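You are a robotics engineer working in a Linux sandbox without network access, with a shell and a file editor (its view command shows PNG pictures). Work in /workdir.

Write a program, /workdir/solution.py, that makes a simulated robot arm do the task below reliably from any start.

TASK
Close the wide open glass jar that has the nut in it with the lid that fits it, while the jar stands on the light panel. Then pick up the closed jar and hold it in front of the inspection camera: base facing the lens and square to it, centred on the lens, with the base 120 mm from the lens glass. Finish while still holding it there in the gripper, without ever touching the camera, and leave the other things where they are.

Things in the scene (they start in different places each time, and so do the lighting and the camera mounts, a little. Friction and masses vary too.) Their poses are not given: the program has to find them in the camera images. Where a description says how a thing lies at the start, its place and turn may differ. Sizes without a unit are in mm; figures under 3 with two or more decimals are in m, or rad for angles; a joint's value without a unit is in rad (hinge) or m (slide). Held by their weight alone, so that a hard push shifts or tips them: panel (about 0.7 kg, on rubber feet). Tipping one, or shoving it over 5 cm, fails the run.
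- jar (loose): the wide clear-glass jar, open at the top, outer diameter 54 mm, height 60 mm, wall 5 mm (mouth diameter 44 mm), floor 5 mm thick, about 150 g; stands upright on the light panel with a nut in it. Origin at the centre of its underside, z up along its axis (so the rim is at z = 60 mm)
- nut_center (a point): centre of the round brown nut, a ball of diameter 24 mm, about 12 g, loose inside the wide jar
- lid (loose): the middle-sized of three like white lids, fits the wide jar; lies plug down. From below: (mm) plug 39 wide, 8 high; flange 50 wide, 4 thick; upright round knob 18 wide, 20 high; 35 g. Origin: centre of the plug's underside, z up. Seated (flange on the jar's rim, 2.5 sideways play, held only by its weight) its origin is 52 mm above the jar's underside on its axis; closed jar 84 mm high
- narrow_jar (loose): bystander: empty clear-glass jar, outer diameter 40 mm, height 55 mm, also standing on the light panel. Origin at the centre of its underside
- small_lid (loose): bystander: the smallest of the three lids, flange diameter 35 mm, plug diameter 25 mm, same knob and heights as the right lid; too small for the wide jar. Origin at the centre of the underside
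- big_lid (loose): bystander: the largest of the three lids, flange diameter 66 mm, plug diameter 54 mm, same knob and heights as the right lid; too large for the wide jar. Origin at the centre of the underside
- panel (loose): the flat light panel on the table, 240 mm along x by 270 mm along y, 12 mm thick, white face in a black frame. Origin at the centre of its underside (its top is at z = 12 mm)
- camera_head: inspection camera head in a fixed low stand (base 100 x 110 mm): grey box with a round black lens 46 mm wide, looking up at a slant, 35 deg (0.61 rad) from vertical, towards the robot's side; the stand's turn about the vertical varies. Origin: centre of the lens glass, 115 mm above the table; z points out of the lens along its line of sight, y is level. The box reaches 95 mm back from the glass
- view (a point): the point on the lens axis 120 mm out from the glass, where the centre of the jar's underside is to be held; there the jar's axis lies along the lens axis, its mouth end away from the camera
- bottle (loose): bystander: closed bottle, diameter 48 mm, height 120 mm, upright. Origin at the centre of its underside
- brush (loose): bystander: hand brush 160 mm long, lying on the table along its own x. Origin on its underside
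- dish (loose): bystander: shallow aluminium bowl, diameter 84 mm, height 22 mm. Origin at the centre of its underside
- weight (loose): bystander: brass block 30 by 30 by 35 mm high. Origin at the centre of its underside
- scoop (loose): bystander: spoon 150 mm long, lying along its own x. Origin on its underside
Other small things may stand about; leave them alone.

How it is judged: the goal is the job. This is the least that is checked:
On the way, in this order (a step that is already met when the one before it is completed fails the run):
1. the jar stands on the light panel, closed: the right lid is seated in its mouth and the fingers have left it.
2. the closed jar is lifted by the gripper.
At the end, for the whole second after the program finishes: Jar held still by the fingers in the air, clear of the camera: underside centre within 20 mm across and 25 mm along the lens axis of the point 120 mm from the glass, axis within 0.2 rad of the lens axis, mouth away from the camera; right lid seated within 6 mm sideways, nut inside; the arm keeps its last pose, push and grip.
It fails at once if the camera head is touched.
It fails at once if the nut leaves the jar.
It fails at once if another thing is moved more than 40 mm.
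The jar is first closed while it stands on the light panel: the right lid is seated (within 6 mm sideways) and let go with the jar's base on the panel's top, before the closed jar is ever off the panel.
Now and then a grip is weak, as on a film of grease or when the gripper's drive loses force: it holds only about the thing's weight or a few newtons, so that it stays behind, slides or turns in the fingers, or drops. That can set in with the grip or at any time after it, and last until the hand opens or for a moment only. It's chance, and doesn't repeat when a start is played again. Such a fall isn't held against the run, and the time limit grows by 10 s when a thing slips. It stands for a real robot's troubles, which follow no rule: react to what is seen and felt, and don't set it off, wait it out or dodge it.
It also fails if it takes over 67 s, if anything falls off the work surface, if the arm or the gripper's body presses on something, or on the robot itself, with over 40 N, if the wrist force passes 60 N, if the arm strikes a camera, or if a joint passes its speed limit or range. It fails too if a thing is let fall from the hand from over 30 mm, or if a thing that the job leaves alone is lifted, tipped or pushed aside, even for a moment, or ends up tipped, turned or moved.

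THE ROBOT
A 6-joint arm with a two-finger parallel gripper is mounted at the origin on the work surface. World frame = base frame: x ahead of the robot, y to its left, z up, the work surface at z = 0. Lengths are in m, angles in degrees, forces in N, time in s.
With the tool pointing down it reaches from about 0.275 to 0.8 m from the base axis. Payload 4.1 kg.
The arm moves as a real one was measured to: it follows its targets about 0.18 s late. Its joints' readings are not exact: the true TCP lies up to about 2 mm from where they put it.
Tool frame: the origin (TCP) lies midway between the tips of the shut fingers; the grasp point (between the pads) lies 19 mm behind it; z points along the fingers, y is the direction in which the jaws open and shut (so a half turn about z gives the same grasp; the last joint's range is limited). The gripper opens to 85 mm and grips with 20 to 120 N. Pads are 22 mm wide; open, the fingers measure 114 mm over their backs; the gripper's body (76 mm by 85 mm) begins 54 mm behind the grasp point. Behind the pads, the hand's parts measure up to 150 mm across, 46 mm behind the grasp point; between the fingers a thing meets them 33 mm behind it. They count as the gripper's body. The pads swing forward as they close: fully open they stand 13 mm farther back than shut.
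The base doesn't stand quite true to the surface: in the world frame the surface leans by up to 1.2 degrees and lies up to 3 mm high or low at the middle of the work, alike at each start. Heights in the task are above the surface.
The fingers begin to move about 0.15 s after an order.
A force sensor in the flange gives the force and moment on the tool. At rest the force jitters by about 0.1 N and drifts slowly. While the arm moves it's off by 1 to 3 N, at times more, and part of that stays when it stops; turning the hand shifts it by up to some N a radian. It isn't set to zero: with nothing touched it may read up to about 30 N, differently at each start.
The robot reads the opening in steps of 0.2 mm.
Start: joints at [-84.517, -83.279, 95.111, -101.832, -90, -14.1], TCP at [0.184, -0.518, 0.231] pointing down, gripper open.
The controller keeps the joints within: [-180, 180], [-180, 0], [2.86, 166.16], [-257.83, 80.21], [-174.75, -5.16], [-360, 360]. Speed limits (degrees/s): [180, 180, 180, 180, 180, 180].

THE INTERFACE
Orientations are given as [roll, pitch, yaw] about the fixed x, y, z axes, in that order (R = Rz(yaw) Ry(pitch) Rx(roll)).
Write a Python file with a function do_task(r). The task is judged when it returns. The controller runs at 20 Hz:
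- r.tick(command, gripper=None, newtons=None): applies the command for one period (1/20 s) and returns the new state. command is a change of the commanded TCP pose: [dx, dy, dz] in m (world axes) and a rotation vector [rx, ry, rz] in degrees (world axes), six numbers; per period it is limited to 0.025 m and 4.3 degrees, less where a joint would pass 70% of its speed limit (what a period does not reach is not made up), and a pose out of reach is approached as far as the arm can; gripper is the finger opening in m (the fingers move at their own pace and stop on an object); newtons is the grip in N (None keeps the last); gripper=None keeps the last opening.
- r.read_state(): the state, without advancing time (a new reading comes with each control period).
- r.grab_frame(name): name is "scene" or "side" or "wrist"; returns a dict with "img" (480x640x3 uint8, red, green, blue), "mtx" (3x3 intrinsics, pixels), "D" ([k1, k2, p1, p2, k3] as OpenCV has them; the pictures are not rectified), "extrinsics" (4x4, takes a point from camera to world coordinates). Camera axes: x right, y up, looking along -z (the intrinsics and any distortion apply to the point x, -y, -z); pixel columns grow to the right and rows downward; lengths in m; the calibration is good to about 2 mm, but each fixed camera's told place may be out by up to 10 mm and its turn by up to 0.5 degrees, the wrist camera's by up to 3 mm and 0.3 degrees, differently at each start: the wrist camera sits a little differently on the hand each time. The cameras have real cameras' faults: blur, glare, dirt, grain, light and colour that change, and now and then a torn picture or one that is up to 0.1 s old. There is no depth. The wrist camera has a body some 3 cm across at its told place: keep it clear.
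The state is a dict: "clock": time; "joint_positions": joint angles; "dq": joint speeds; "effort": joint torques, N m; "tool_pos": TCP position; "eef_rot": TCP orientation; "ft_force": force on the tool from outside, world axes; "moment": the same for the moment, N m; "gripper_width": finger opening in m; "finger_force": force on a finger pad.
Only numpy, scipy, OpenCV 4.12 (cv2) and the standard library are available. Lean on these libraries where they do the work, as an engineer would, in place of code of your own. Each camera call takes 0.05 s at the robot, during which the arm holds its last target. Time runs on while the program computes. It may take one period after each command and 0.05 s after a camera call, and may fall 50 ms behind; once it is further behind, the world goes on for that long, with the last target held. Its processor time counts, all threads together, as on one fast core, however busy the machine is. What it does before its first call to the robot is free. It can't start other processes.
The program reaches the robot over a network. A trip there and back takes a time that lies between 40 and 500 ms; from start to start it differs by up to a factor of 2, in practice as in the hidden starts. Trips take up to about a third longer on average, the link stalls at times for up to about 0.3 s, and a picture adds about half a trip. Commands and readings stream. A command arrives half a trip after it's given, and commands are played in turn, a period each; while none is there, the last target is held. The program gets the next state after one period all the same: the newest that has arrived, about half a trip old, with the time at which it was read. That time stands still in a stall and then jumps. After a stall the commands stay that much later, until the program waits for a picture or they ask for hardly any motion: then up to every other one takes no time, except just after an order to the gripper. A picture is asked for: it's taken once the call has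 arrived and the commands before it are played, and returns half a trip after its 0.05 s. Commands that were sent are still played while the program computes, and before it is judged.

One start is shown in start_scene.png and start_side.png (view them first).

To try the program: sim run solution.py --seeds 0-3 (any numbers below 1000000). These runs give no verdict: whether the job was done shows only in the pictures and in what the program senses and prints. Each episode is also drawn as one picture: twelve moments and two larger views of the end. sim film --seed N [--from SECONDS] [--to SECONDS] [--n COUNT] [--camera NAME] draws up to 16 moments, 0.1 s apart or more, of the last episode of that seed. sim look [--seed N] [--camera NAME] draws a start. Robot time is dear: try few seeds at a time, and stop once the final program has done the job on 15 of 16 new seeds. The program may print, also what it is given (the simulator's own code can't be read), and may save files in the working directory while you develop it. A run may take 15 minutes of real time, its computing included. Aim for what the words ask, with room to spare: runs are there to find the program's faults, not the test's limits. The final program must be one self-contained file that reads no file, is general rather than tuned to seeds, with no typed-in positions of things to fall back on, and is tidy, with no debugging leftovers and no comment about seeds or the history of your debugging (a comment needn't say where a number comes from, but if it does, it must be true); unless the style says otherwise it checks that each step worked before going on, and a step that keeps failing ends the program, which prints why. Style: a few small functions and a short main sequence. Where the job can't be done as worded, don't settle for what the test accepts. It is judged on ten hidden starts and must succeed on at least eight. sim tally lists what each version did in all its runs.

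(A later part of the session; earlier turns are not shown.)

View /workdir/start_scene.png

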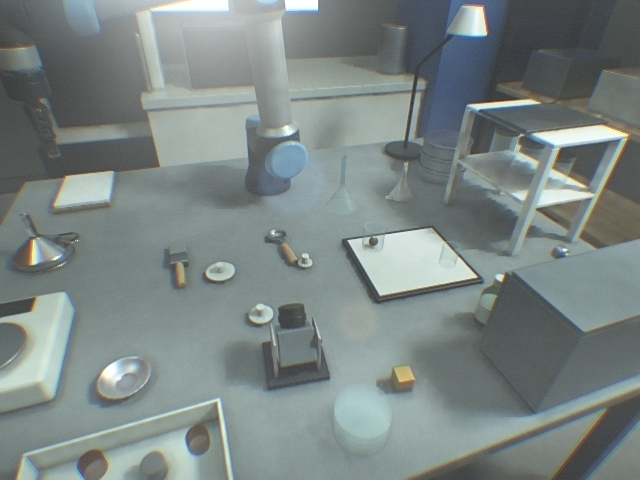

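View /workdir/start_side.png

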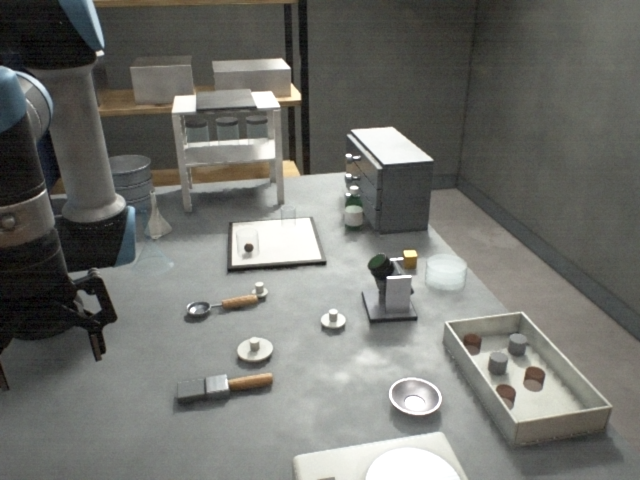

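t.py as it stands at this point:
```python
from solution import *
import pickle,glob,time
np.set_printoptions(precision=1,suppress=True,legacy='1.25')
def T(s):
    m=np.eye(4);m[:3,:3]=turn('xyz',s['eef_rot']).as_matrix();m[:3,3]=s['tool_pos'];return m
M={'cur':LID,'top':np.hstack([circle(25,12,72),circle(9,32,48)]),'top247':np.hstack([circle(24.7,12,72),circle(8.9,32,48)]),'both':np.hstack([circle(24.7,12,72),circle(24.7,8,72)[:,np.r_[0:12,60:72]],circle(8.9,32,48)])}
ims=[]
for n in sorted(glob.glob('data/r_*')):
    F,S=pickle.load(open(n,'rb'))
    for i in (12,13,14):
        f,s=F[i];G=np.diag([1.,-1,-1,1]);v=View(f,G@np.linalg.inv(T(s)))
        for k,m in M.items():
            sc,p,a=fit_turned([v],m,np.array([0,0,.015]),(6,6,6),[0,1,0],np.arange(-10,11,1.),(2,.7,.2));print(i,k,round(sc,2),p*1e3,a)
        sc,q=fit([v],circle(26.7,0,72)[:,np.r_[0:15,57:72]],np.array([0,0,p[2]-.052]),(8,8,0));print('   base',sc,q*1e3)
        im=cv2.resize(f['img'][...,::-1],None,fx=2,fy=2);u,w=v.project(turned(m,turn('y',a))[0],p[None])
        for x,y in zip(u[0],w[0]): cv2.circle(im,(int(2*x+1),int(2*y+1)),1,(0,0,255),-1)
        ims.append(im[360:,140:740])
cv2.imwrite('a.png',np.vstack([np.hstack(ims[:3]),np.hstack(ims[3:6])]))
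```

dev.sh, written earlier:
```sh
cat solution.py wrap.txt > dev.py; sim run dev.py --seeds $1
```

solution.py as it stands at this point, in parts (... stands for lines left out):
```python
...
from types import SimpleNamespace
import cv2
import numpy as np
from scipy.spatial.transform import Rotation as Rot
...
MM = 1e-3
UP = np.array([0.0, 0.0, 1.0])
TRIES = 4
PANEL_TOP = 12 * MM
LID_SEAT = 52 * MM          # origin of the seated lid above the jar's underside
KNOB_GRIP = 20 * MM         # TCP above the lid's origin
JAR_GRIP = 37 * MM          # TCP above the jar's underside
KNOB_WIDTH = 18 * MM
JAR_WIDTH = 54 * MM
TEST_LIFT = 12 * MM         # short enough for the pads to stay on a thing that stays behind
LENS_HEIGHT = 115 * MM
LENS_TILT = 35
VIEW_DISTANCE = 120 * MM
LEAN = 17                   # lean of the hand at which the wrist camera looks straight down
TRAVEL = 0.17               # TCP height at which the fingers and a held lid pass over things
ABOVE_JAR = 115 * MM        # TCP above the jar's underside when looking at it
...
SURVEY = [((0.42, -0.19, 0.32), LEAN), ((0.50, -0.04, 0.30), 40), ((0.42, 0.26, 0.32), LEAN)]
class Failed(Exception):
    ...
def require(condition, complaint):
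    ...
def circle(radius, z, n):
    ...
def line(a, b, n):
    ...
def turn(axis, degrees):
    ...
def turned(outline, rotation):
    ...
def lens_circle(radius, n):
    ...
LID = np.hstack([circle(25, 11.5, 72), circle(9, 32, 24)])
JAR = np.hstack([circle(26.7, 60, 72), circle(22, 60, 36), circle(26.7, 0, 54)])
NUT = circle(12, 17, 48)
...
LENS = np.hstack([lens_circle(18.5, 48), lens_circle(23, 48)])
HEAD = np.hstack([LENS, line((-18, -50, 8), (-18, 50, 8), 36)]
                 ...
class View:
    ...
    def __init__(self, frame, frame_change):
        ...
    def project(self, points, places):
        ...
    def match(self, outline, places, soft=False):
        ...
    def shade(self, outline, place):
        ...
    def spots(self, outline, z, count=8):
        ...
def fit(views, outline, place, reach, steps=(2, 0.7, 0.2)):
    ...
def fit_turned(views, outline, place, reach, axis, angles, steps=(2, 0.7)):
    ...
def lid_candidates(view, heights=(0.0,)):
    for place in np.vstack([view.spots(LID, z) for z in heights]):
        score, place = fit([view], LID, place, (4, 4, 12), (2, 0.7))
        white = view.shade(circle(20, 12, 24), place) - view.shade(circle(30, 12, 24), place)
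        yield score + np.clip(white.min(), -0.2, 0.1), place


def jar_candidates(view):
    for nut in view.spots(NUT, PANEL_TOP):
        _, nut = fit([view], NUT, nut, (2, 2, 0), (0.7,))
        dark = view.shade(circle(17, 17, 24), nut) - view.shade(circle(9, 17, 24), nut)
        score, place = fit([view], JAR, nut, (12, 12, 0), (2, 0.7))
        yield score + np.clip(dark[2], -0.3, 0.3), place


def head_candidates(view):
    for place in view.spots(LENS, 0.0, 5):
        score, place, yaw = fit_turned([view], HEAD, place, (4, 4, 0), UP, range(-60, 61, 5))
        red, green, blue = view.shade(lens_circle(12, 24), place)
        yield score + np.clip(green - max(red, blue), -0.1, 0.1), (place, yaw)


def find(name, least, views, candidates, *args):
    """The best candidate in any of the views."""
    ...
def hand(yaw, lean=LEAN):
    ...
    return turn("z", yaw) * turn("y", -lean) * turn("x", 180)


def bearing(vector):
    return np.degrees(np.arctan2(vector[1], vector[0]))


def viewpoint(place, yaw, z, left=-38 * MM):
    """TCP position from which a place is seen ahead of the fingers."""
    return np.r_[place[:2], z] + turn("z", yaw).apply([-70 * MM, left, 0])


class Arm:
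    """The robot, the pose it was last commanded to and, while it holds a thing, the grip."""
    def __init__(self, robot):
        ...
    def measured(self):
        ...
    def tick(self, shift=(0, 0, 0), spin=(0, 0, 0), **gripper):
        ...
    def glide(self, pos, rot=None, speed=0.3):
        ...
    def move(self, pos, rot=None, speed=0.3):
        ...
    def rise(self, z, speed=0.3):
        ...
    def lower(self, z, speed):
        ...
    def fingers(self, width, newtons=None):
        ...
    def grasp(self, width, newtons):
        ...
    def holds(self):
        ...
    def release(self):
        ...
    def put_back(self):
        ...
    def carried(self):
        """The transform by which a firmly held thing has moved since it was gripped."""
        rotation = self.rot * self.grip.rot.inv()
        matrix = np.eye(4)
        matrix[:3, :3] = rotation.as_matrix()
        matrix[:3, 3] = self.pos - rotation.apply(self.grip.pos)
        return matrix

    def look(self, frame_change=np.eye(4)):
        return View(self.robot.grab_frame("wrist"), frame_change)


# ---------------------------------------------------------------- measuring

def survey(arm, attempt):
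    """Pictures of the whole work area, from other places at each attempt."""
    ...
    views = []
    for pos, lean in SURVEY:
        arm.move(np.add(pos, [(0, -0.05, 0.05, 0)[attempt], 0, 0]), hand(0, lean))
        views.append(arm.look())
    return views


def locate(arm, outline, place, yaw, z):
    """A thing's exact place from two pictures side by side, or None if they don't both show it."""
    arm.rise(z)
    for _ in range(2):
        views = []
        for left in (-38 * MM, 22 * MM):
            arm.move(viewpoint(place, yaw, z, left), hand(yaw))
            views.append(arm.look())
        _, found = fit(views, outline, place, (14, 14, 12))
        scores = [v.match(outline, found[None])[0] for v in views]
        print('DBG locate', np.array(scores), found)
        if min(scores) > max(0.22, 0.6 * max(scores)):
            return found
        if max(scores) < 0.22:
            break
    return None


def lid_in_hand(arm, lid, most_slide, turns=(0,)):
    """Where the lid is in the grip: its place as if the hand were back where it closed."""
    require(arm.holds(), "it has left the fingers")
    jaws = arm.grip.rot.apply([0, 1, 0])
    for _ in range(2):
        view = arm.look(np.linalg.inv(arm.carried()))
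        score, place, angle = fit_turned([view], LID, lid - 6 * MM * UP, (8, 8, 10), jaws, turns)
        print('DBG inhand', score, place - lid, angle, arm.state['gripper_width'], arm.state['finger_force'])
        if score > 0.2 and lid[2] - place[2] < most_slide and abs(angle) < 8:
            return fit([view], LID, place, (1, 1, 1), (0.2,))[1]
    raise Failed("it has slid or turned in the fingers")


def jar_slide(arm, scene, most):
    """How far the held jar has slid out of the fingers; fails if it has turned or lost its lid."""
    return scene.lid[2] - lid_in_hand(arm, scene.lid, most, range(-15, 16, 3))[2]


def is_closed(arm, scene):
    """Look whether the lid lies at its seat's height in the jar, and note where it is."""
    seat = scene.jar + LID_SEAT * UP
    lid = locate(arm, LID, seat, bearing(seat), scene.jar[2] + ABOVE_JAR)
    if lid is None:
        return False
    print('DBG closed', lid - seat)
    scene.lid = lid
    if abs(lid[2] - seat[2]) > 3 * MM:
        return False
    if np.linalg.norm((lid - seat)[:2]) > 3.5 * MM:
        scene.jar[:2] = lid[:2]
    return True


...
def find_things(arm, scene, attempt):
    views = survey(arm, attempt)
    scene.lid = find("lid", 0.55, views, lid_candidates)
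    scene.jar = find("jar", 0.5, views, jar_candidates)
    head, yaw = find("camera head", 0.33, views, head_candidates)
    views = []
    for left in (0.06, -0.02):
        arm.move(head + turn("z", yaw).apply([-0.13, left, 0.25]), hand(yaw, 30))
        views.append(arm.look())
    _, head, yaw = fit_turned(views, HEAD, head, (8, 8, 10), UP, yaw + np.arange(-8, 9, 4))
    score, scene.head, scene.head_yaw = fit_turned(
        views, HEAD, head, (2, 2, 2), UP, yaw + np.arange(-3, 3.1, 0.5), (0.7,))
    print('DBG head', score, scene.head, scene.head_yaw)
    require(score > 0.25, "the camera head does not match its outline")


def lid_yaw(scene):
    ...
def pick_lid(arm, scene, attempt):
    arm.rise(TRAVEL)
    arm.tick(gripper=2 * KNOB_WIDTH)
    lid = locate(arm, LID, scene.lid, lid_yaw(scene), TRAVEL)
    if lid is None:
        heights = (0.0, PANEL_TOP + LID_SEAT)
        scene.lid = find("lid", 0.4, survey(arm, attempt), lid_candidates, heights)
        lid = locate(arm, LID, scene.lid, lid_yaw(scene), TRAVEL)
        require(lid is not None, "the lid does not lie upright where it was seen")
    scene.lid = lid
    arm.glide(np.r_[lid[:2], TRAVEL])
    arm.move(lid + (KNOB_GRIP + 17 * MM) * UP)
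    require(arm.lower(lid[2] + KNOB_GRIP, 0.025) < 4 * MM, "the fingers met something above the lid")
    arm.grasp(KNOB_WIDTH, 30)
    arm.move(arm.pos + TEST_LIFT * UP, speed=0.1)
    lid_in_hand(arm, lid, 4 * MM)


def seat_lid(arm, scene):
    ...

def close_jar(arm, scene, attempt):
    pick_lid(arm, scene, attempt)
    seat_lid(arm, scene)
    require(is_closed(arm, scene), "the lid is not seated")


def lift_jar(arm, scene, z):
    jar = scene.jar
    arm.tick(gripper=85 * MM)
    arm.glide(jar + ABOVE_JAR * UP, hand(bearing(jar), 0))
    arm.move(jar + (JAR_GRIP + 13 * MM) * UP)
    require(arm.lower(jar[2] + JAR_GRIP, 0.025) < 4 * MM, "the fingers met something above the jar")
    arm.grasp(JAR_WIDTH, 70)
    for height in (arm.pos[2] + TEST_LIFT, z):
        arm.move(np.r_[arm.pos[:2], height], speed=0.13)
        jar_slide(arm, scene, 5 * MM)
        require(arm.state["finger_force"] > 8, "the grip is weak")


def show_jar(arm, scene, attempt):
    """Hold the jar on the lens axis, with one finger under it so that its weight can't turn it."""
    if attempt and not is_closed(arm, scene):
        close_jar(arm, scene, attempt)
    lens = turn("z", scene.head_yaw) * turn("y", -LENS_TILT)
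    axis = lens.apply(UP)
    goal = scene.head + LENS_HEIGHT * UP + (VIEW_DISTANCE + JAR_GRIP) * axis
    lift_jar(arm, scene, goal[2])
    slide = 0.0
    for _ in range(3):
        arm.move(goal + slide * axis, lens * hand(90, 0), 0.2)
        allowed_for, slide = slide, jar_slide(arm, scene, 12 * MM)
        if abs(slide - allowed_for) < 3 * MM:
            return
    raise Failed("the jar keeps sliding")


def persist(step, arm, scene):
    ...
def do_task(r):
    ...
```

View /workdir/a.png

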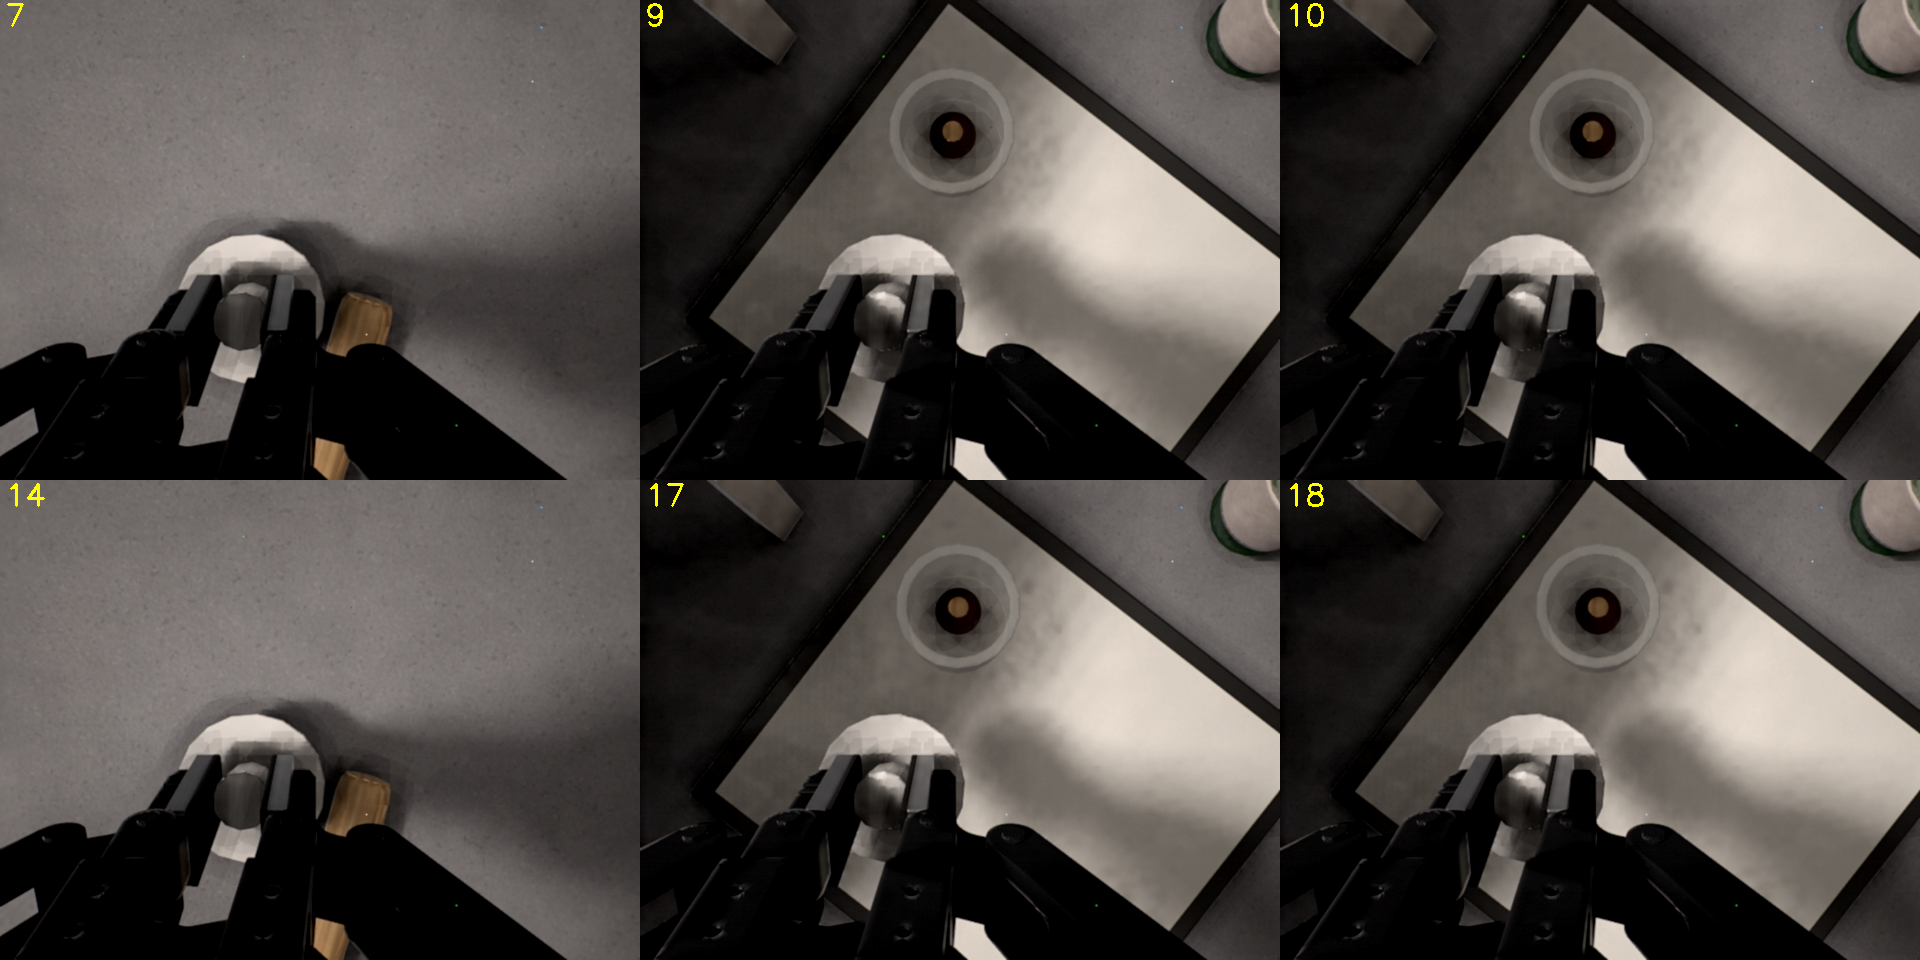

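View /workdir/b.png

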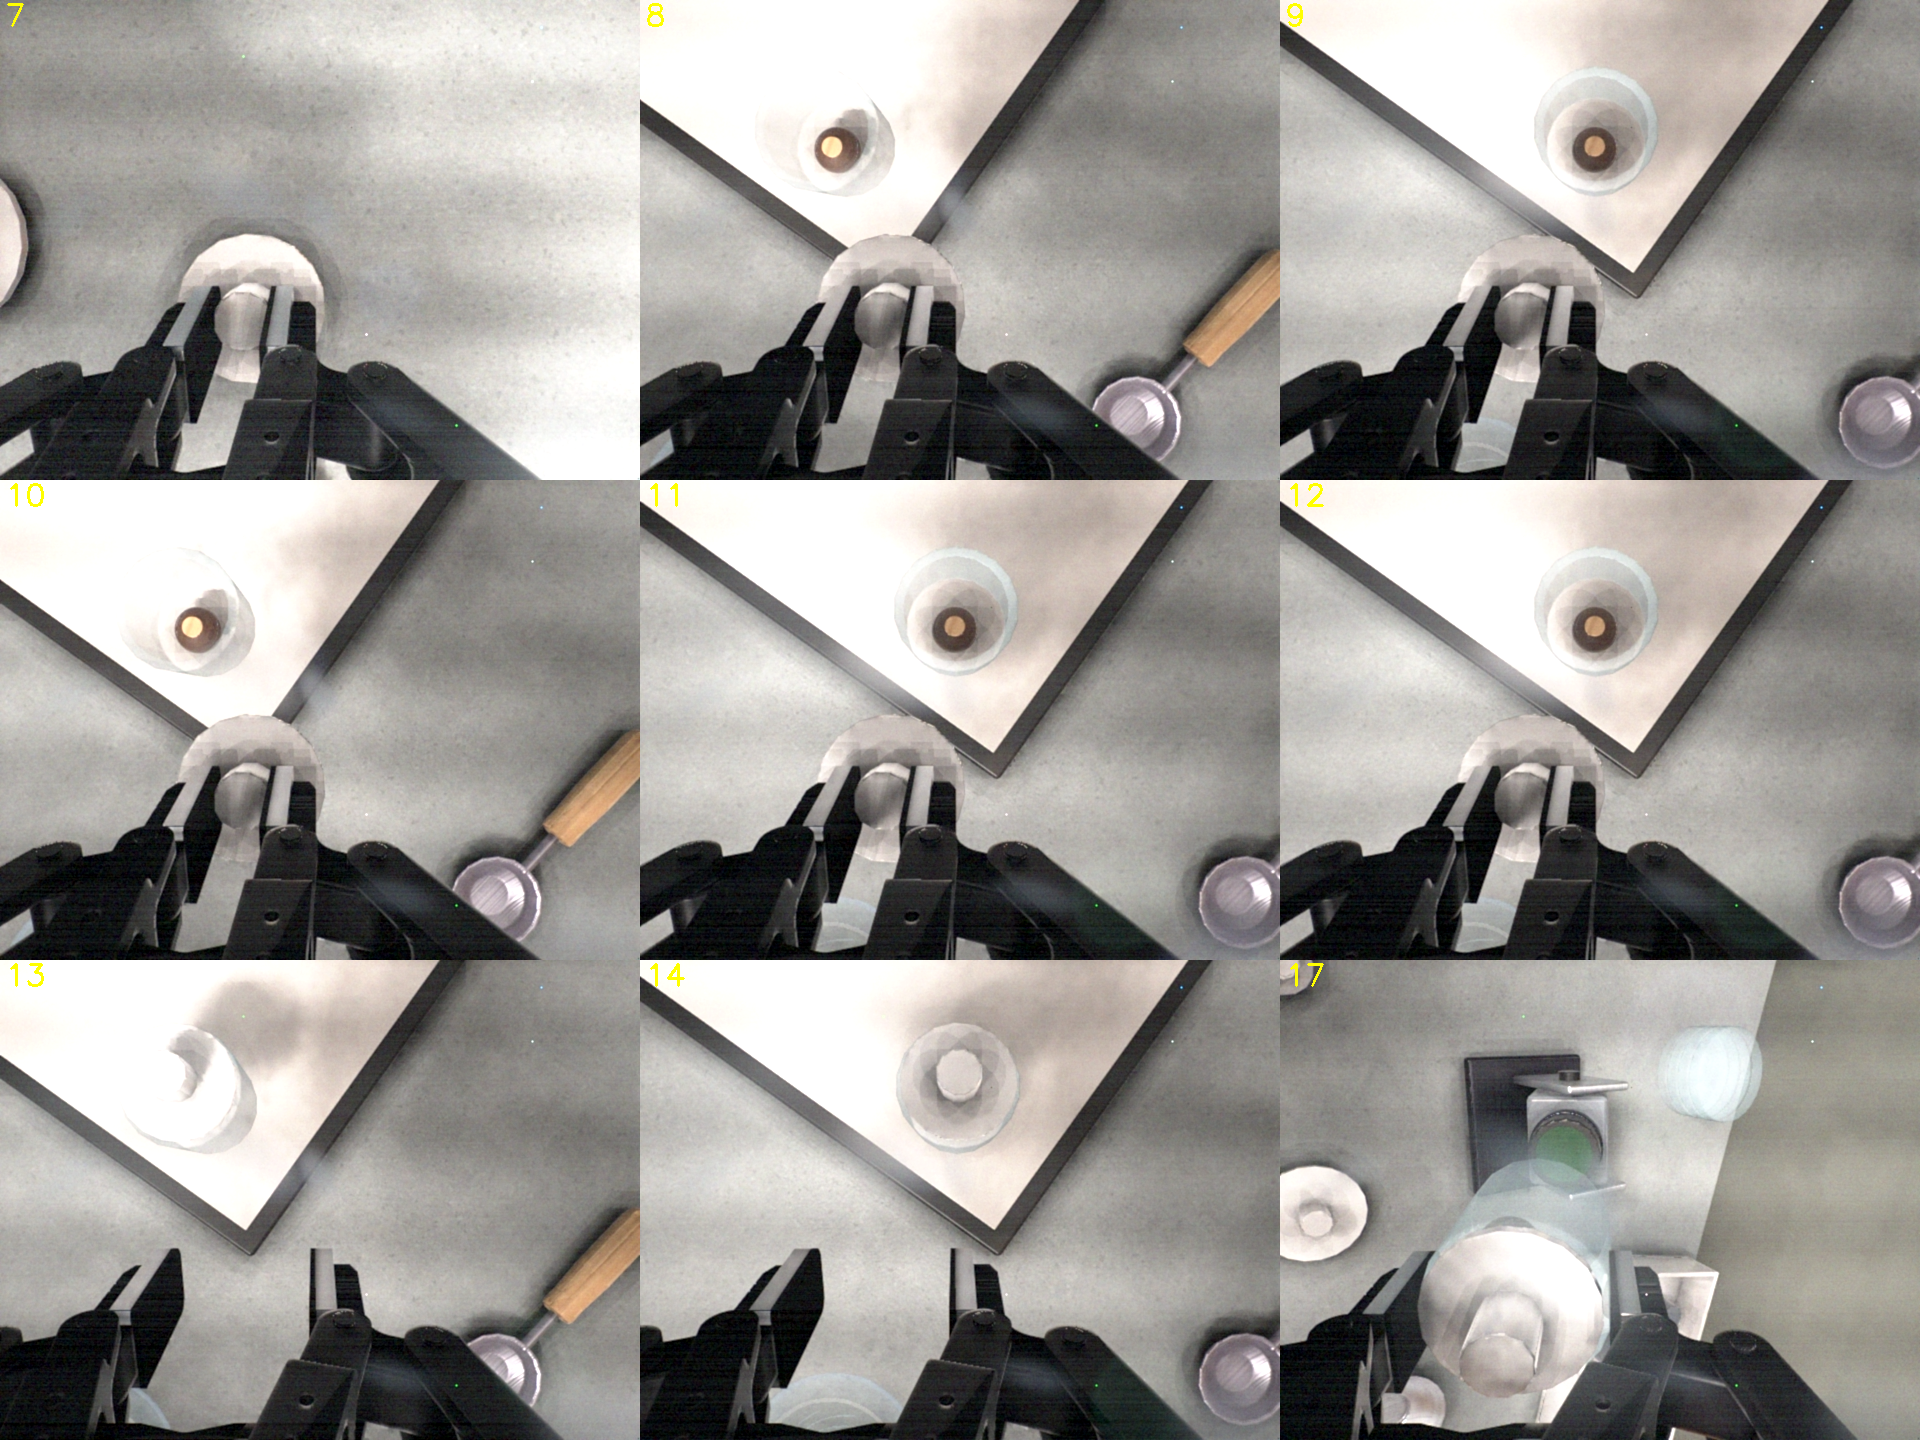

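```bash
cd /workdir; cat > t.py <<'E'
from solution import *
import solution,pickle,glob,time
np.set_printoptions(precision=2,suppress=True,legacy='1.25')
def T(s):
    m=np.eye(4);m[:3,:3]=turn('xyz',s['eef_rot']).as_matrix();m[:3,3]=s['tool_pos'];return m
def deg(f,g):
    f=dict(f);f['img']=np.clip(f['img']*g+np.random.randn(480,640,3)*(2 if g!=1 else 0),0,255).astype('u1');return f
def top(c):
    c=sorted(c,key=lambda a:-a[0]);P=lambda a:a[1][0] if isinstance(a[1],tuple) else a[1]
    o=[a for a in c if np.linalg.norm((P(a)-P(c[0]))[:2])>.02]
    return '%.2f/%.2f %s'%(c[0][0],o[0][0],P(c[0])[:2])
for n in sorted(glob.glob('data/r_*')):
    F,S=pickle.load(open(n,'rb'));print(n)
    for g in (1,.3,1.5):
        V=[View(deg(f,g),np.eye(4)) for f,s in F[:3]]
        print('  ',g,*[top([c for v in V for c in k(v)]) for k in (lid_candidates,jar_candidates,head_candidates)],sep=' | ')
    for i,(f,s) in enumerate(F):
        if .048<s['gripper_width']<.055 and s['finger_force']>1:
            v=View(f,np.diag([1.,-1,-1,1])@np.linalg.inv(T(s)));p=np.array([0,0,.015])
            sc,q,a=fit_turned([v],LID,p-6e-3*UP,(8,8,10),[0,1,0],range(-15,16,3))
            print('     jar',i,round(sc,2),(q-p)*1e3,a,np.array([fit([v],LID,p+d*MM*UP,(8,8,1.4))[0]/sc for d in (0,4,6,12)]),np.array([fit_turned([v],LID,p,(8,8,1.4),[0,1,0],[d])[0]/sc for d in (-12,-8,8,12)]))
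        if .014<s['gripper_width']<.02:
            v=View(f,np.block([[turn('y',-17).as_matrix()@np.diag([1.,-1,-1]),np.zeros((3,1))],[np.zeros(3),1]])@np.linalg.inv(T(s)));p=np.array([0,0,-.02])
            sc,q=fit([v],LID,p,(8,8,0));print('     lid',i,round(sc,2),(q-p)*1e3)
E
python3 t.py
```

```text
data/r_21839584.pkl
   | 1 | 0.84/0.43 [ 0.47 -0.06] | 0.89/0.44 [0.48 0.16] | 0.54/0.24 [ 0.67 -0.1 ]
   | 0.3 | 0.83/0.40 [ 0.47 -0.06] | 0.78/0.45 [0.48 0.16] | 0.53/0.22 [ 0.67 -0.1 ]
   | 1.5 | 0.83/0.43 [ 0.47 -0.06] | 0.88/0.44 [0.48 0.16] | 0.54/0.24 [ 0.67 -0.1 ]
     lid 7 0.41 [-0.7  3.5  0. ]
     lid 8 0.38 [-0.5  3.5  0. ]
     lid 9 0.4 [-0.7  3.3  0. ]
     jar 12 0.35 [-0.7  4.  -0.7] 0 [1.02 0.88 0.88 0.73] [0.76 0.69 0.84 0.83]
     jar 13 0.33 [0.7 3.3 0.7] 3 [1.03 0.94 0.94 0.78] [0.67 0.71 0.92 0.86]
     jar 14 0.45 [-1.3  5.3 -1.3] 0 [1.05 1.01 0.69 0.73] [0.53 0.63 0.63 0.58]
data/r_21845359.pkl
   | 1 | 0.80/0.39 [ 0.48 -0.08] | 0.64/0.45 [0.53 0.37] | 0.55/0.21 [ 0.61 -0.16]
   | 0.3 | 0.86/0.37 [ 0.48 -0.08] | 0.60/0.41 [0.53 0.37] | 0.48/0.19 [ 0.61 -0.16]
   | 1.5 | 0.74/0.35 [ 0.48 -0.08] | 0.46/0.38 [0.53 0.38] | 0.52/0.21 [ 0.61 -0.16]
     lid 7 0.42 [-1.5  1.1  0. ]
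     lid 8 0.43 [-1.5  1.3  0. ]
     lid 9 0.44 [-1.5  1.1  0. ]
     jar 12 0.47 [-0.7  0.  -0.7] 0 [1.12 1.06 0.65 0.49] [0.66 0.7  0.64 0.62]
     jar 13 0.52 [-0.7  0.  -0.7] 0 [1.05 0.99 0.77 0.49] [0.64 0.73 0.63 0.62]
     jar 14 0.38 [-2.  2.  0.] 3 [0.96 0.96 0.89 0.65] [0.55 0.65 0.89 0.67]
data/r_22049338.pkl
   | 1 | 0.87/0.47 [ 0.44 -0.37] | 0.80/0.38 [0.48 0.27] | 0.62/0.21 [0.7  0.02]
   | 0.3 | 0.87/0.45 [ 0.44 -0.37] | 0.76/0.47 [0.48 0.27] | 0.56/0.20 [0.7  0.02]
   | 1.5 | 0.86/0.47 [ 0.44 -0.37] | 0.80/0.38 [0.48 0.27] | 0.61/0.22 [0.7  0.02]
     lid 7 0.41 [-0.9  1.5  0. ]
     lid 8 0.37 [-0.7  1.3  0. ]
     lid 9 0.37 [-0.7  1.3  0. ]
     lid 10 0.38 [-0.7  1.3  0. ]
     jar 13 0.48 [-0.1  1.4 -2.1] 0 [1.03 0.8  0.69 0.46] [0.51 0.62 0.65 0.67]
     jar 14 0.51 [-0.1  1.4 -2.1] 0 [0.84 0.83 0.58 0.42] [0.49 0.58 0.61 0.53]
     jar 15 0.44 [ 0.7  2.  -0.6] 3 [0.85 0.78 0.78 0.57] [0.54 0.64 0.77 0.64]
data/r_22050945.pkl
   | 1 | 0.83/0.43 [ 0.5  -0.23] | 0.81/0.44 [0.55 0.31] | 0.50/0.24 [ 0.67 -0.18]
   | 0.3 | 0.82/0.44 [ 0.5  -0.23] | 0.73/0.44 [0.55 0.31] | 0.48/0.21 [ 0.66 -0.18]
   | 1.5 | 0.64/0.35 [ 0.5  -0.23] | 0.44/0.38 [ 0.83 -0.29] | 0.50/0.22 [ 0.66 -0.18]
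     lid 7 0.38 [0.  1.5 0. ]
     lid 8 0.34 [-0.4  1.5  0. ]
     lid 9 0.32 [-0.2  1.3  0. ]
     lid 10 0.32 [-0.4  1.5  0. ]
     jar 13 0.37 [2.7 0.  2.7] 0 [1.06 1.06 1.06 0.62] [0.73 0.89 0.82 0.79]
     jar 14 0.43 [-0.7  0.7 -0.1] 0 [0.99 0.99 0.83 0.64] [0.67 0.75 0.77 0.76]
     jar 15 0.33 [0.  2.7 1.3] 0 [1.04 1.04 0.87 0.92] [0.58 0.73 0.83 0.77]
data/r_22054110.pkl
   | 1 | 0.80/0.52 [ 0.46 -0.31] | 0.86/0.40 [0.42 0.2 ] | 0.56/0.21 [ 0.65 -0.14]
   | 0.3 | 0.79/0.54 [ 0.46 -0.31] | 0.81/0.39 [0.42 0.2 ] | 0.54/0.20 [ 0.66 -0.14]
   | 1.5 | 0.56/0.52 [ 0.46 -0.31] | 0.45/0.40 [ 0.35 -0.  ] | 0.56/0.19 [ 0.65 -0.14]
     lid 7 0.39 [-0.5  0.5  0. ]
     lid 8 0.27 [-0.5  0.5  0. ]
     lid 9 0.27 [-0.5  0.4  0. ]
     lid 10 0.28 [-0.5  0.5  0. ]
     lid 11 0.29 [-0.5  0.3  0. ]
     lid 12 0.27 [-0.5  0.3  0. ]
     jar 15 0.4 [ 2.7 -0.7  2.1] -3 [0.95 0.92 0.92 0.66] [0.58 0.61 0.79 0.69]
     jar 16 0.49 [ 0.   0.  -0.7] 0 [1.05 0.97 0.7  0.52] [0.45 0.51 0.67 0.61]
     jar 17 0.3 [2.7 0.  3.4] -3 [1.24 0.96 0.96 0.88] [0.72 0.73 1.01 0.85]
data/r_22069029.pkl
   | 1 | 0.79/0.48 [ 0.43 -0.12] | 0.86/0.46 [0.57 0.39] | 0.63/0.22 [ 0.63 -0.12]
   | 0.3 | 0.78/0.41 [ 0.43 -0.12] | 0.74/0.45 [0.57 0.39] | 0.55/0.17 [ 0.62 -0.12]
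   | 1.5 | 0.79/0.47 [ 0.43 -0.12] | 0.85/0.46 [0.57 0.39] | 0.63/0.22 [ 0.63 -0.12]
     lid 7 0.39 [-0.5  0.7  0. ]
     lid 8 0.34 [-0.9  0.9  0. ]
     lid 9 0.36 [-0.5  0.7  0. ]
     lid 10 0.35 [-0.7  0.7  0. ]
     lid 11 0.35 [-0.7  0.7  0. ]
     lid 14 0.38 [-0.5  0.7  0. ]
     lid 15 0.33 [-0.7  0.9  0. ]
     lid 16 0.34 [-0.5  0.5  0. ]
     lid 17 0.34 [-0.5  0.7  0. ]
     lid 18 0.34 [-0.5  0.7  0. ]
     lid 21 0.38 [-0.5  0.7  0. ]
     lid 22 0.33 [-0.7  0.9  0. ]
```

```bash
cd /workdir; cat > t2.py <<'E'
exec(open('t.py').read().split('for n in sorted')[0])
def jc(view):
    for nut in view.spots(NUT, PANEL_TOP,12):
        edge, nut = fit([view], NUT, nut, (2, 2, 0), (0.7,))
        ball=view.shade(circle(9, 17, 24), nut);around=view.shade(circle(17, 17, 24), nut)
        dark = around-ball
        spot=view.shade(circle(3, 27, 24), nut)-around
        score, place = fit([view], JAR, nut, (12, 12, 0), (2, 0.7))
        yield score + .4*edge+np.clip(dark[2], -0.3, 0.25)+np.clip(spot[0]-spot[2],0,.15), place,np.array([score,edge,dark[2],spot[0]-spot[2]])
for n in sorted(glob.glob('data/r_*')):
    F,S=pickle.load(open(n,'rb'));print(n,[int(np.median(f['img'])) for f,s in F[:3]])
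    for g in (1,1.5):
        V=[View(deg(f,g),np.eye(4)) for f,s in F[:3]]
        for c in sorted([c for v in V for c in jc(v)],key=lambda a:-a[0])[:3]: print('   ',g,'%.2f'%c[0],c[1],c[2])
        for c in sorted([c for v in V for c in lid_candidates(v)],key=lambda a:-a[0])[1:2]: print('      lid2',g,'%.2f'%c[0],c[1])
E
python3 t2.py
```

```text
data/r_21839584.pkl [88, 88, 57]
    1 1.30 [0.48 0.16 0.01] [0.59 0.77 0.99 0.27]
    1 0.68 [ 0.83 -0.29  0.01] [0.14 0.35 0.81 0.16]
    1 0.68 [0.71 0.06 0.01] [0.16 0.29 0.5  0.43]
      lid2 1 0.46 [ 0.48 -0.06 -0.  ]
    1.5 1.29 [0.48 0.16 0.01] [0.58 0.77 1.03 0.27]
    1.5 0.69 [ 0.83 -0.29  0.01] [0.14 0.35 0.83 0.16]
    1.5 0.67 [0.71 0.06 0.01] [0.16 0.28 0.52 0.45]
      lid2 1.5 0.46 [ 0.48 -0.06 -0.  ]
data/r_21845359.pkl [141, 159, 130]
    1 0.97 [0.53 0.37 0.01] [0.34 0.58 0.38 0.16]
    1 0.61 [ 0.83 -0.29  0.01] [0.12 0.36 0.57 0.09]
    1 0.61 [ 0.78 -0.27  0.01] [0.11 0.32 0.23 0.17]
      lid2 1 0.39 [ 0.49 -0.31 -0.01]
    1.5 0.68 [0.53 0.38 0.01] [0.16 0.56 0.34 0.05]
    1.5 0.64 [ 0.83 -0.37  0.01] [0.12 0.34 0.23 0.16]
    1.5 0.63 [ 0.82 -0.29  0.01] [0.08 0.36 0.45 0.16]
      lid2 1.5 0.35 [ 0.59 -0.34  0.01]
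data/r_22049338.pkl [110, 122, 97]
    1 1.18 [0.48 0.27 0.01] [0.5  0.7  1.07 0.3 ]
    1 0.69 [ 0.83 -0.29  0.01] [0.17 0.34 0.62 0.13]
    1 0.53 [ 0.44 -0.35  0.01] [0.27 0.48 0.07 0.  ]
      lid2 1 0.47 [0.48 0.27 0.01]
    1.5 1.18 [0.48 0.27 0.01] [0.5  0.7  1.12 0.3 ]
    1.5 0.69 [ 0.83 -0.29  0.01] [0.16 0.34 0.63 0.14]
    1.5 0.58 [ 0.29 -0.33  0.01] [0.11 0.27 0.32 0.11]
      lid2 1.5 0.47 [0.48 0.27 0.01]
data/r_22050945.pkl [145, 163, 148]
    1 1.22 [0.55 0.31 0.01] [0.51 0.77 0.66 0.29]
    1 0.67 [ 0.83 -0.29  0.01] [0.14 0.33 0.51 0.15]
    1 0.63 [ 0.79 -0.27  0.01] [0.12 0.27 0.36 0.19]
      lid2 1 0.46 [ 0.51 -0.23 -0.  ]
    1.5 0.77 [0.56 0.29 0.01] [0.07 0.74 0.65 0.22]
    1.5 0.68 [ 0.83 -0.29  0.01] [0.14 0.36 0.3  0.23]
    1.5 0.60 [0.77 0.   0.01] [0.1  0.3  0.23 0.34]
      lid2 1.5 0.34 [0.77 0.26 0.  ]
data/r_22054110.pkl [146, 177, 129]
    1 1.26 [0.42 0.2  0.01] [0.56 0.77 0.57 0.2 ]
    1 0.64 [ 0.83 -0.29  0.01] [0.13 0.3  0.54 0.14]
    1 0.61 [ 0.79 -0.27  0.01] [0.11 0.26 0.41 0.24]
      lid2 1 0.52 [ 0.35 -0.    0.01]
    1.5 0.75 [0.41 0.22 0.01] [0.1  0.74 0.52 0.11]
    1.5 0.67 [ 0.83 -0.29  0.01] [0.13 0.33 0.39 0.2 ]
    1.5 0.58 [0.29 0.16 0.01] [0.1  0.34 0.85 0.09]
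      lid2 1.5 0.52 [ 0.35 -0.    0.01]
data/r_22069029.pkl [81, 86, 69]
    1 1.21 [0.57 0.39 0.01] [0.56 0.63 1.25 0.41]
    1 0.66 [ 0.83 -0.29  0.01] [0.16 0.38 0.61 0.1 ]
    1 0.60 [ 0.5  -0.34  0.01] [0.32 0.52 0.07 0.  ]
      lid2 1 0.48 [0.59 0.41 0.01]
    1.5 1.20 [0.57 0.39 0.01] [0.55 0.64 1.4  0.43]
    1.5 0.66 [ 0.83 -0.29  0.01] [0.15 0.39 0.6  0.11]
    1.5 0.60 [ 0.5  -0.34  0.01] [0.32 0.51 0.08 0.  ]
      lid2 1.5 0.47 [0.59 0.41 0.01]
```

```bash
cd /workdir; python3 - <<'E'
s=open('solution.py').read()
def between(a,b,new):
    global s
    i=s.index(a);j=s.index(b,i);s=s[:i]+new+s[j:]
def rep(a,b):
    global s
    assert s.count(a)==1,a;s=s.replace(a,b)
between('def jar_candidates','def head_candidates','''def jar_candidates(view):
    """Dark balls with a pale brown spot and a jar's outline around them."""
    for place in view.spots(NUT, PANEL_TOP, 12):
        nut, place = fit([view], NUT, place, (2, 2, 0), (0.7,))
        around = view.shade(circle(17, 17, 24), place)
        dark = around - view.shade(circle(9, 17, 24), place)
        spot = view.shade(circle(3, 27, 24), place) - around
        jar, _ = fit([view], JAR, place, (12, 12, 0), (2, 0.7))
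        yield nut + jar + np.clip(dark[2], -0.3, 0.25) + np.clip(spot[0] - spot[2], 0, 0.15), place


''')
between('def locate(','def is_closed','''def locate(arm, outline, place, yaw, z):
    """A thing's exact place from close pictures, more of them if it is faint; None if unseen."""
    arm.rise(z)
    views = []
    for lefts, least in (((-38, 22), 0.3), ((52, -8), 0.18)):
        for left in lefts:
            arm.move(viewpoint(place, yaw, z, left), hand(yaw))
            views.append(arm.look())
        score, found = fit(views, outline, place, (16, 16, 12))
        print('DBG locate', np.array([v.match(outline, found[None])[0] for v in views]), found)
        if score > least:
            return found
        if score < 0.12:
            break
    return None


def lid_in_hand(arm, guess, reach):
    """(score, place) of the held lid, as if the hand were back where it closed.

    Too little of it shows to tell its height, which is left to the sense of touch.
    """
    require(arm.holds(), "the lid has left the fingers")
    score, place = fit([arm.look_in_hand()], LID, guess, (reach, reach, 0))
    print('DBG lid in hand', score, place - guess, arm.state['finger_force'])
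    return score, place


def jar_slide(arm, scene, most):
    """How far the held jar has slid out of the fingers, judged by its lid."""
    require(arm.holds(), "the jar has left the fingers")
    jaws = arm.grip.rot.apply([0, 1, 0])
    for _ in range(2):
        score, lid, angle = fit_turned([arm.look_in_hand()], LID, scene.lid - 6 * MM * UP,
                                       (8, 8, 10), jaws, range(-15, 16, 3))
        slide = max(scene.lid[2] - lid[2], 0)
        print('DBG jar in hand', score, lid - scene.lid, angle, arm.state['gripper_width'], arm.state['finger_force'])
        if score > 0.18 and slide < most and abs(angle) < 8:
            return slide
    raise Failed("the jar or its lid has slid or turned")


''')
rep('left=-38 * MM):\n    """TCP position from which a place is seen ahead of the fingers."""','left=-38):\n    """TCP position from which a place is seen ahead of the fingers; left is in mm."""')
rep('apply([-70 * MM, left, 0])','apply([-70, left, 0]) * MM')
rep('''    def look(self, frame_change=np.eye(4)):
        return View(self.robot.grab_frame("wrist"), frame_change)
''','''    def look(self):
        return View(self.robot.grab_frame("wrist"), np.eye(4))

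    def look_in_hand(self):
        """A view in which a firmly held thing is still where it was gripped."""
        return View(self.robot.grab_frame("wrist"), np.linalg.inv(self.carried()))
''')
rep('TEST_LIFT = 12 * MM         # short enough for the pads to stay on a thing that stays behind','TEST_LIFT = 12 * MM         # short enough for the pads to stay on a jar that stays behind')
rep('find("jar", 0.5,','find("jar", 0.93,')
rep('find("lid", 0.4,','find("lid", 0.5,')
rep('''    arm.glide(np.r_[lid[:2], TRAVEL])
''','')
between('    arm.move(arm.pos + TEST_LIFT * UP, speed=0.1)','def lift_jar','''    arm.move(arm.pos + 30 * MM * UP, speed=0.1)
    score, held = lid_in_hand(arm, lid, 8)
    require(score > 0.15, "the lid is not to be seen in the fingers")
    return held


def seat_lid(arm, scene, held):
    """Lower the lid into the mouth; if it stops high, measure again and try once more."""
    yaw = bearing(scene.jar)
    arm.rise(TRAVEL, 0.2)
    arm.glide(viewpoint(scene.jar, yaw, TRAVEL), hand(yaw), 0.25)
    for _ in range(2):
        require(arm.holds(), "the lid has left the fingers")
        jar = locate(arm, JAR, scene.jar, yaw, scene.jar[2] + ABOVE_JAR)
        require(jar is not None, "the open jar is not where it was seen")
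        scene.jar = jar
        score, place = lid_in_hand(arm, held, 5)
        if score > 0.2:
            held = place
        seated = arm.pos + jar + LID_SEAT * UP - (arm.carried() @ np.r_[held, 1])[:3]
        arm.glide(seated + 25 * MM * UP, speed=0.2)
        arm.move(seated + 13 * MM * UP)
        if arm.lower(seated[2] - 1.5 * MM, 0.01) < 5 * MM:
            break
    arm.release()


def close_jar(arm, scene, attempt):
    seat_lid(arm, scene, pick_lid(arm, scene, attempt))
    require(is_closed(arm, scene), "the lid is not seated")


''')
rep('jar_slide(arm, scene, 5 * MM)','jar_slide(arm, scene, 6 * MM)')
rep('if abs(slide - allowed_for) < 3 * MM','if slide < allowed_for + 4 * MM')
rep('''    arm.glide(jar + ABOVE_JAR * UP, hand(bearing(jar), 0))
''','''    arm.glide(jar + 0.1 * UP, hand(bearing(jar), 0))
''')
open('solution.py','w').write(s)
E
sh dev.sh 5,7,8,9,10 | cut -c1-150
```

```text
seed 5: ran (76.75 s, 0.57 s of it while the program computed)
  peaks (forces smoothed over 0.04 s; joint_speed as a share of its limit): {'wrist_N': 18.38, 'joint_speed': 0.41}
  printed:
    [6.1 #2] DBG find lid 0.7904634 [ 0.4313 -0.1176  0.0026]
    [6.2 #2] DBG find jar 1.5927593 [0.5775 0.3938 0.012 ]
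    [6.4 #2] DBG find camera head 0.6302338 (array([ 0.6276, -0.121 ,  0.    ]), -15)
    [9.8 #4] DBG head 0.5688632 [ 0.6277 -0.1217 -0.0007] -15.5
    [12.7 #6] DBG locate [0.7637 0.774 ] [ 0.4306 -0.1154 -0.0042]
    [15.4 #6] DBG lower 0.00016358283301463536 [ 0.3406  0.3175 -0.5988]
    [17.5 #6] close_jar, try 1: the lid has left the fingers
    [21.7 #8] DBG locate [0.7644 0.7728] [ 0.4311 -0.1161 -0.0041]
    [24.3 #8] DBG lower 0.00021590342844985191 [-0.0977 -0.1139  0.4427]
    [26.6 #9] DBG lid in hand 0.33660674 [-0.0005  0.0007  0.    ] 29.53552097082138
    [32.0 #11] DBG locate [0.5538 0.5225] [0.5688 0.3911 0.0127]
    [32.2 #12] DBG lid in hand 0.32141265 [0. 0. 0.] 29.537934958934784
    [35.4 #12] DBG lower 0.0027950505254620145 [-0.2159  0.0733  6.05  ]
    [39.1 #14] DBG locate [0.5994 0.5917] [0.57   0.3913 0.0662]
    [39.1 #14] DBG closed [0.0012 0.0002 0.0015]
    [41.8 #14] DBG lower 0.0001777202613648804 [-0.1697 -0.1925 -0.1551]
    [44.0 #15] DBG jar in hand 0.37223676 [ 0.0001  0.0014 -0.0019] 0 0.05246 73.30681219696999
    [46.3 #16] DBG jar in hand 0.44641098 [-0.002   0.     -0.0073] 0 0.051727999999999996 73.78382876515388
    [46.5 #17] DBG jar in hand 0.4464307 [-0.002   0.     -0.0073] 0 0.051727999999999996 73.78382876515388
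    [46.5 #17] show_jar, try 1: the jar or its lid has slid or turned
    [50.0 #17] DBG lower 0.004721339597868232 [-1.2879 -0.6299  6.4568]
    [53.9 #19] DBG locate [0.5925 0.5556] [0.5699 0.3913 0.0665]
    [53.9 #19] DBG closed [0.0011 0.0002 0.0018]
    [56.8 #19] DBG lower 0.00020548475633499347 [ 0.56   -0.3997  0.0197]
    [58.9 #20] DBG jar in hand 0.36243567 [0.0047 0.0027 0.0001] 9 0.051972 73.18979479372501
    [59.1 #21] DBG jar in hand 0.3660617 [0.0047 0.0027 0.0001] 9 0.051972 73.18979479372501
    [59.1 #21] show_jar, try 2: the jar or its lid has slid or turned
    [60.9 #21] DBG lower 0.0006569160106526251 [-0.8558 -0.1796  5.2683]
    [64.8 #23] DBG locate [0.582 0.556] [0.5697 0.3913 0.0666]
    [64.8 #23] DBG closed [0.0009 0.0002 0.0019]
    [67.6 #23] DBG lower 0.0002287231643423454 [0.3645 0.2846 0.5406]
    [69.7 #24] DBG jar in hand 0.36665252 [ 0.      0.0007 -0.002 ] -3 0.051972 73.17941531538963
    [72.0 #25] DBG jar in hand 0.39438713 [-0.0013  0.     -0.0046] 3 0.051972 73.1857468932867
    [75.3 #26] DBG jar in hand 0.47462645 [-0.0027  0.0013 -0.0027] 0 0.051972 73.22941756574437
    [75.3 #26] The closed jar is in front of the inspection camera.
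    data/r_22251008.pkl
seed 7: ran (39.16 s, 0.53 s of it while the program computed)
  peaks (forces smoothed over 0.04 s; joint_speed as a share of its limit): {'wrist_N': 8.69, 'joint_speed': 0.4}
  printed:
    [5.7 #2] DBG find lid 0.8501895 [ 0.503  -0.2164 -0.0074]
    [5.8 #2] DBG find jar 1.7451295 [0.5454 0.2877 0.012 ]
    [6.0 #2] DBG find camera head 0.5561233 (array([ 0.6334, -0.0093, -0.    ]), -25)
    [9.0 #4] DBG head 0.59607375 [ 0.6354 -0.0086 -0.0006] -25.0
    [12.1 #6] DBG locate [0.7481 0.7477] [ 0.5037 -0.2157 -0.0041]
    [14.6 #6] DBG lower 0.00023161484192480222 [-0.1687 -0.0617 -0.8055]
    [16.8 #7] DBG lid in hand 0.37436152 [0.0005 0.0025 0.    ] 29.609545469284058
    [21.7 #9] DBG locate [0.5236 0.5485] [0.5424 0.2882 0.0147]
    [21.8 #10] DBG lid in hand 0.3757411 [-0.0002 -0.0002  0.    ] 29.61107611656189
    [25.2 #10] DBG lower 0.00020935754406360696 [-0.0136  0.1664  1.887 ]
    [28.8 #12] DBG locate [0.55   0.6093] [0.5433 0.2886 0.0647]
    [28.8 #12] DBG closed [ 0.0009  0.0004 -0.002 ]
    [31.4 #12] DBG lower 0.0002535801052730019 [0.4467 0.0279 0.2369]
    [33.4 #13] DBG jar in hand 0.39485192 [-0.0033  0.0007 -0.0013] -3 0.052216 73.24148833751678
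    [35.6 #14] DBG jar in hand 0.38799348 [-0.0013  0.0013 -0.002 ] 3 0.052216 73.25961336493492
    [37.7 #15] DBG jar in hand 0.45450795 [-0.0046  0.0027 -0.0019] 0 0.052216 73.31953489221632
    [37.7 #15] The closed jar is in front of the inspection camera.
    data/r_22211370.pkl
seed 8: ran (41.63 s, 0.52 s of it while the program computed)
  peaks (forces smoothed over 0.04 s; joint_speed as a share of its limit): {'wrist_N': 8.24, 'joint_speed': 0.4}
  printed:
    [6.0 #2] DBG find lid 0.8449887 [ 0.4483 -0.1099 -0.0053]
    [6.1 #2] DBG find jar 1.6808064 [0.5605 0.2823 0.012 ]
    [6.2 #2] DBG find camera head 0.5394014 (array([ 0.6715, -0.094 ,  0.    ]), -15)
    [9.5 #4] DBG head 0.55406773 [ 0.6742 -0.092  -0.0027] -18.0
    [12.7 #6] DBG locate [0.7436 0.7655] [ 0.4488 -0.1096 -0.0028]
    [15.3 #6] DBG lower 0.0002600601274172776 [-0.3759 -0.1789  0.4515]
    [17.5 #7] DBG lid in hand 0.39677367 [0.     0.0024 0.    ] 29.25363063812256
    [22.3 #9] DBG locate [0.4957 0.5354] [0.5565 0.2808 0.0144]
    [22.6 #10] DBG lid in hand 0.40787196 [0. 0. 0.] 29.264494478702545
    [25.8 #10] DBG lower 0.0010287991055382278 [-1.2829 -0.0491  5.3904]
    [29.5 #12] DBG locate [0.3445 0.4194] [0.5569 0.2802 0.0662]
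    [29.5 #12] DBG closed [ 0.0004 -0.0006 -0.0002]
    [32.2 #12] DBG lower 0.0002740900316228409 [-0.0636  0.1965  0.0386]
    [34.3 #13] DBG jar in hand 0.36376515 [-0.002  0.002 -0.002] 0 0.050996 72.96460489746096
    [36.5 #14] DBG jar in hand 0.45219326 [-0.002   0.002  -0.0053] 0 0.050752 78.37971003726125
    [39.1 #15] DBG jar in hand 0.4914156 [-0.0034  0.0033 -0.0054] 0 0.050752 78.48419754300267
    [40.2 #16] DBG jar in hand 0.50126994 [-0.0034  0.0033 -0.0054] 0 0.050752 78.4848868357949
    [40.2 #16] The closed jar is in front of the inspection camera.
    data/r_22216456.pkl
seed 9: ran (41.17 s, 0.54 s of it while the program computed)
  peaks (forces smoothed over 0.04 s; joint_speed as a share of its limit): {'wrist_N': 7.98, 'joint_speed': 0.54}
  printed:
    [5.8 #2] DBG find lid 0.8856277 [ 0.4029 -0.3279 -0.0094]
    [5.8 #2] DBG find jar 1.7254542 [0.497  0.1934 0.012 ]
    [6.0 #2] DBG find camera head 0.5194756 (array([ 0.6552, -0.1718,  0.    ]), 10)
    [9.6 #4] DBG head 0.57446146 [ 0.6573 -0.1724 -0.0021] 13.0
    [12.8 #6] DBG locate [0.7541 0.7745] [ 0.4022 -0.3264 -0.0051]
    [15.4 #6] DBG lower 0.0001842734994584802 [-0.25    0.0994  0.1093]
    [17.7 #7] DBG lid in hand 0.35378873 [-0.0009  0.0011  0.    ] 29.35713529586792
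    [22.8 #9] DBG locate [0.4368 0.5021] [0.4995 0.1956 0.0137]
    [23.1 #10] DBG lid in hand 0.29779342 [ 0.0002 -0.0005  0.    ] 29.359740614891052
    [26.4 #10] DBG lower 0.000713115362223779 [-1.347  -0.0118  5.2347]
    [30.0 #12] DBG locate [0.4121 0.5667] [0.5002 0.1956 0.0641]
    [30.0 #12] DBG closed [ 0.0007  0.     -0.0016]
    [32.7 #12] DBG lower 0.000289256307139954 [ 0.297  -0.1507 -0.4045]
    [34.7 #13] DBG jar in hand 0.36241543 [0.0007 0.     0.0014] 0 0.050996 72.97532005235553
    [36.9 #14] DBG jar in hand 0.39685145 [0.0007 0.     0.0014] 0 0.050996 72.98132210969925
    [39.8 #15] DBG jar in hand 0.340744 [-0.0027  0.0007 -0.0001] -6 0.050996 72.87838771473616
    [39.8 #15] The closed jar is in front of the inspection camera.
    data/r_22214459.pkl
seed 10: ran (43.97 s, 0.51 s of it while the program computed)
  peaks (forces smoothed over 0.04 s; joint_speed as a share of its limit): {'wrist_N': 16.0, 'joint_speed': 0.51}
  printed:
    [6.2 #2] DBG find lid 0.85341465 [ 0.4764 -0.3153 -0.0079]
    [6.3 #2] DBG find jar 1.5965122 [0.5639 0.3117 0.012 ]
    [6.5 #2] DBG find camera head 0.5995992 (array([ 0.6283, -0.145 ,  0.    ]), 20)
    [10.2 #4] DBG head 0.5475966 [ 0.6296 -0.1443 -0.0039] 19.0
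    [13.6 #6] DBG locate [0.6824 0.7419] [ 0.4777 -0.3151 -0.0058]
    [16.3 #6] DBG lower 0.0002703204623951145 [ 0.161  -0.4332  0.0386]
    [18.7 #7] DBG lid in hand 0.33239543 [0.0011 0.0028 0.    ] 29.631033539772034
    [24.3 #9] DBG locate [0.4419 0.4915] [0.5644 0.3086 0.0124]
    [24.6 #10] DBG lid in hand 0.28902683 [0.0005 0.0002 0.    ] 29.63224858045578
    [27.9 #10] DBG lower 0.0020008331874538793 [-1.8514 -0.8874  8.0513]
    [32.0 #12] DBG locate [0.5453 0.5651] [0.5651 0.3088 0.064 ]
    [32.0 #12] DBG closed [ 0.0007  0.0002 -0.0004]
    [34.8 #12] DBG lower 0.000226641209298252 [-0.4265  0.1525  0.4977]
    [37.0 #13] DBG jar in hand 0.3481876 [-0.0007  0.0013  0.0006] 0 0.051972 73.23211468756199
    [39.3 #14] DBG jar in hand 0.34081593 [-0.0007  0.0013  0.0006] 0 0.051972 73.24167843908072
    [42.5 #15] DBG jar in hand 0.3979785 [-0.0027  0.0033  0.0006] 0 0.051972 73.26904098736122
    [42.5 #15] The closed jar is in front of the inspection camera.
    data/r_22251469.pkl
seed 5 drawn, picture: /workdir/pics/film_17_5.png
seed 7 drawn, picture: /workdir/pics/film_17_7.png
seed 8 drawn, picture: /workdir/pics/film_17_8.png
seed 9 drawn, picture: /workdir/pics/film_17_9.png
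seed 10 drawn, picture: /workdir/pics/film_17_10.png
5 run
```

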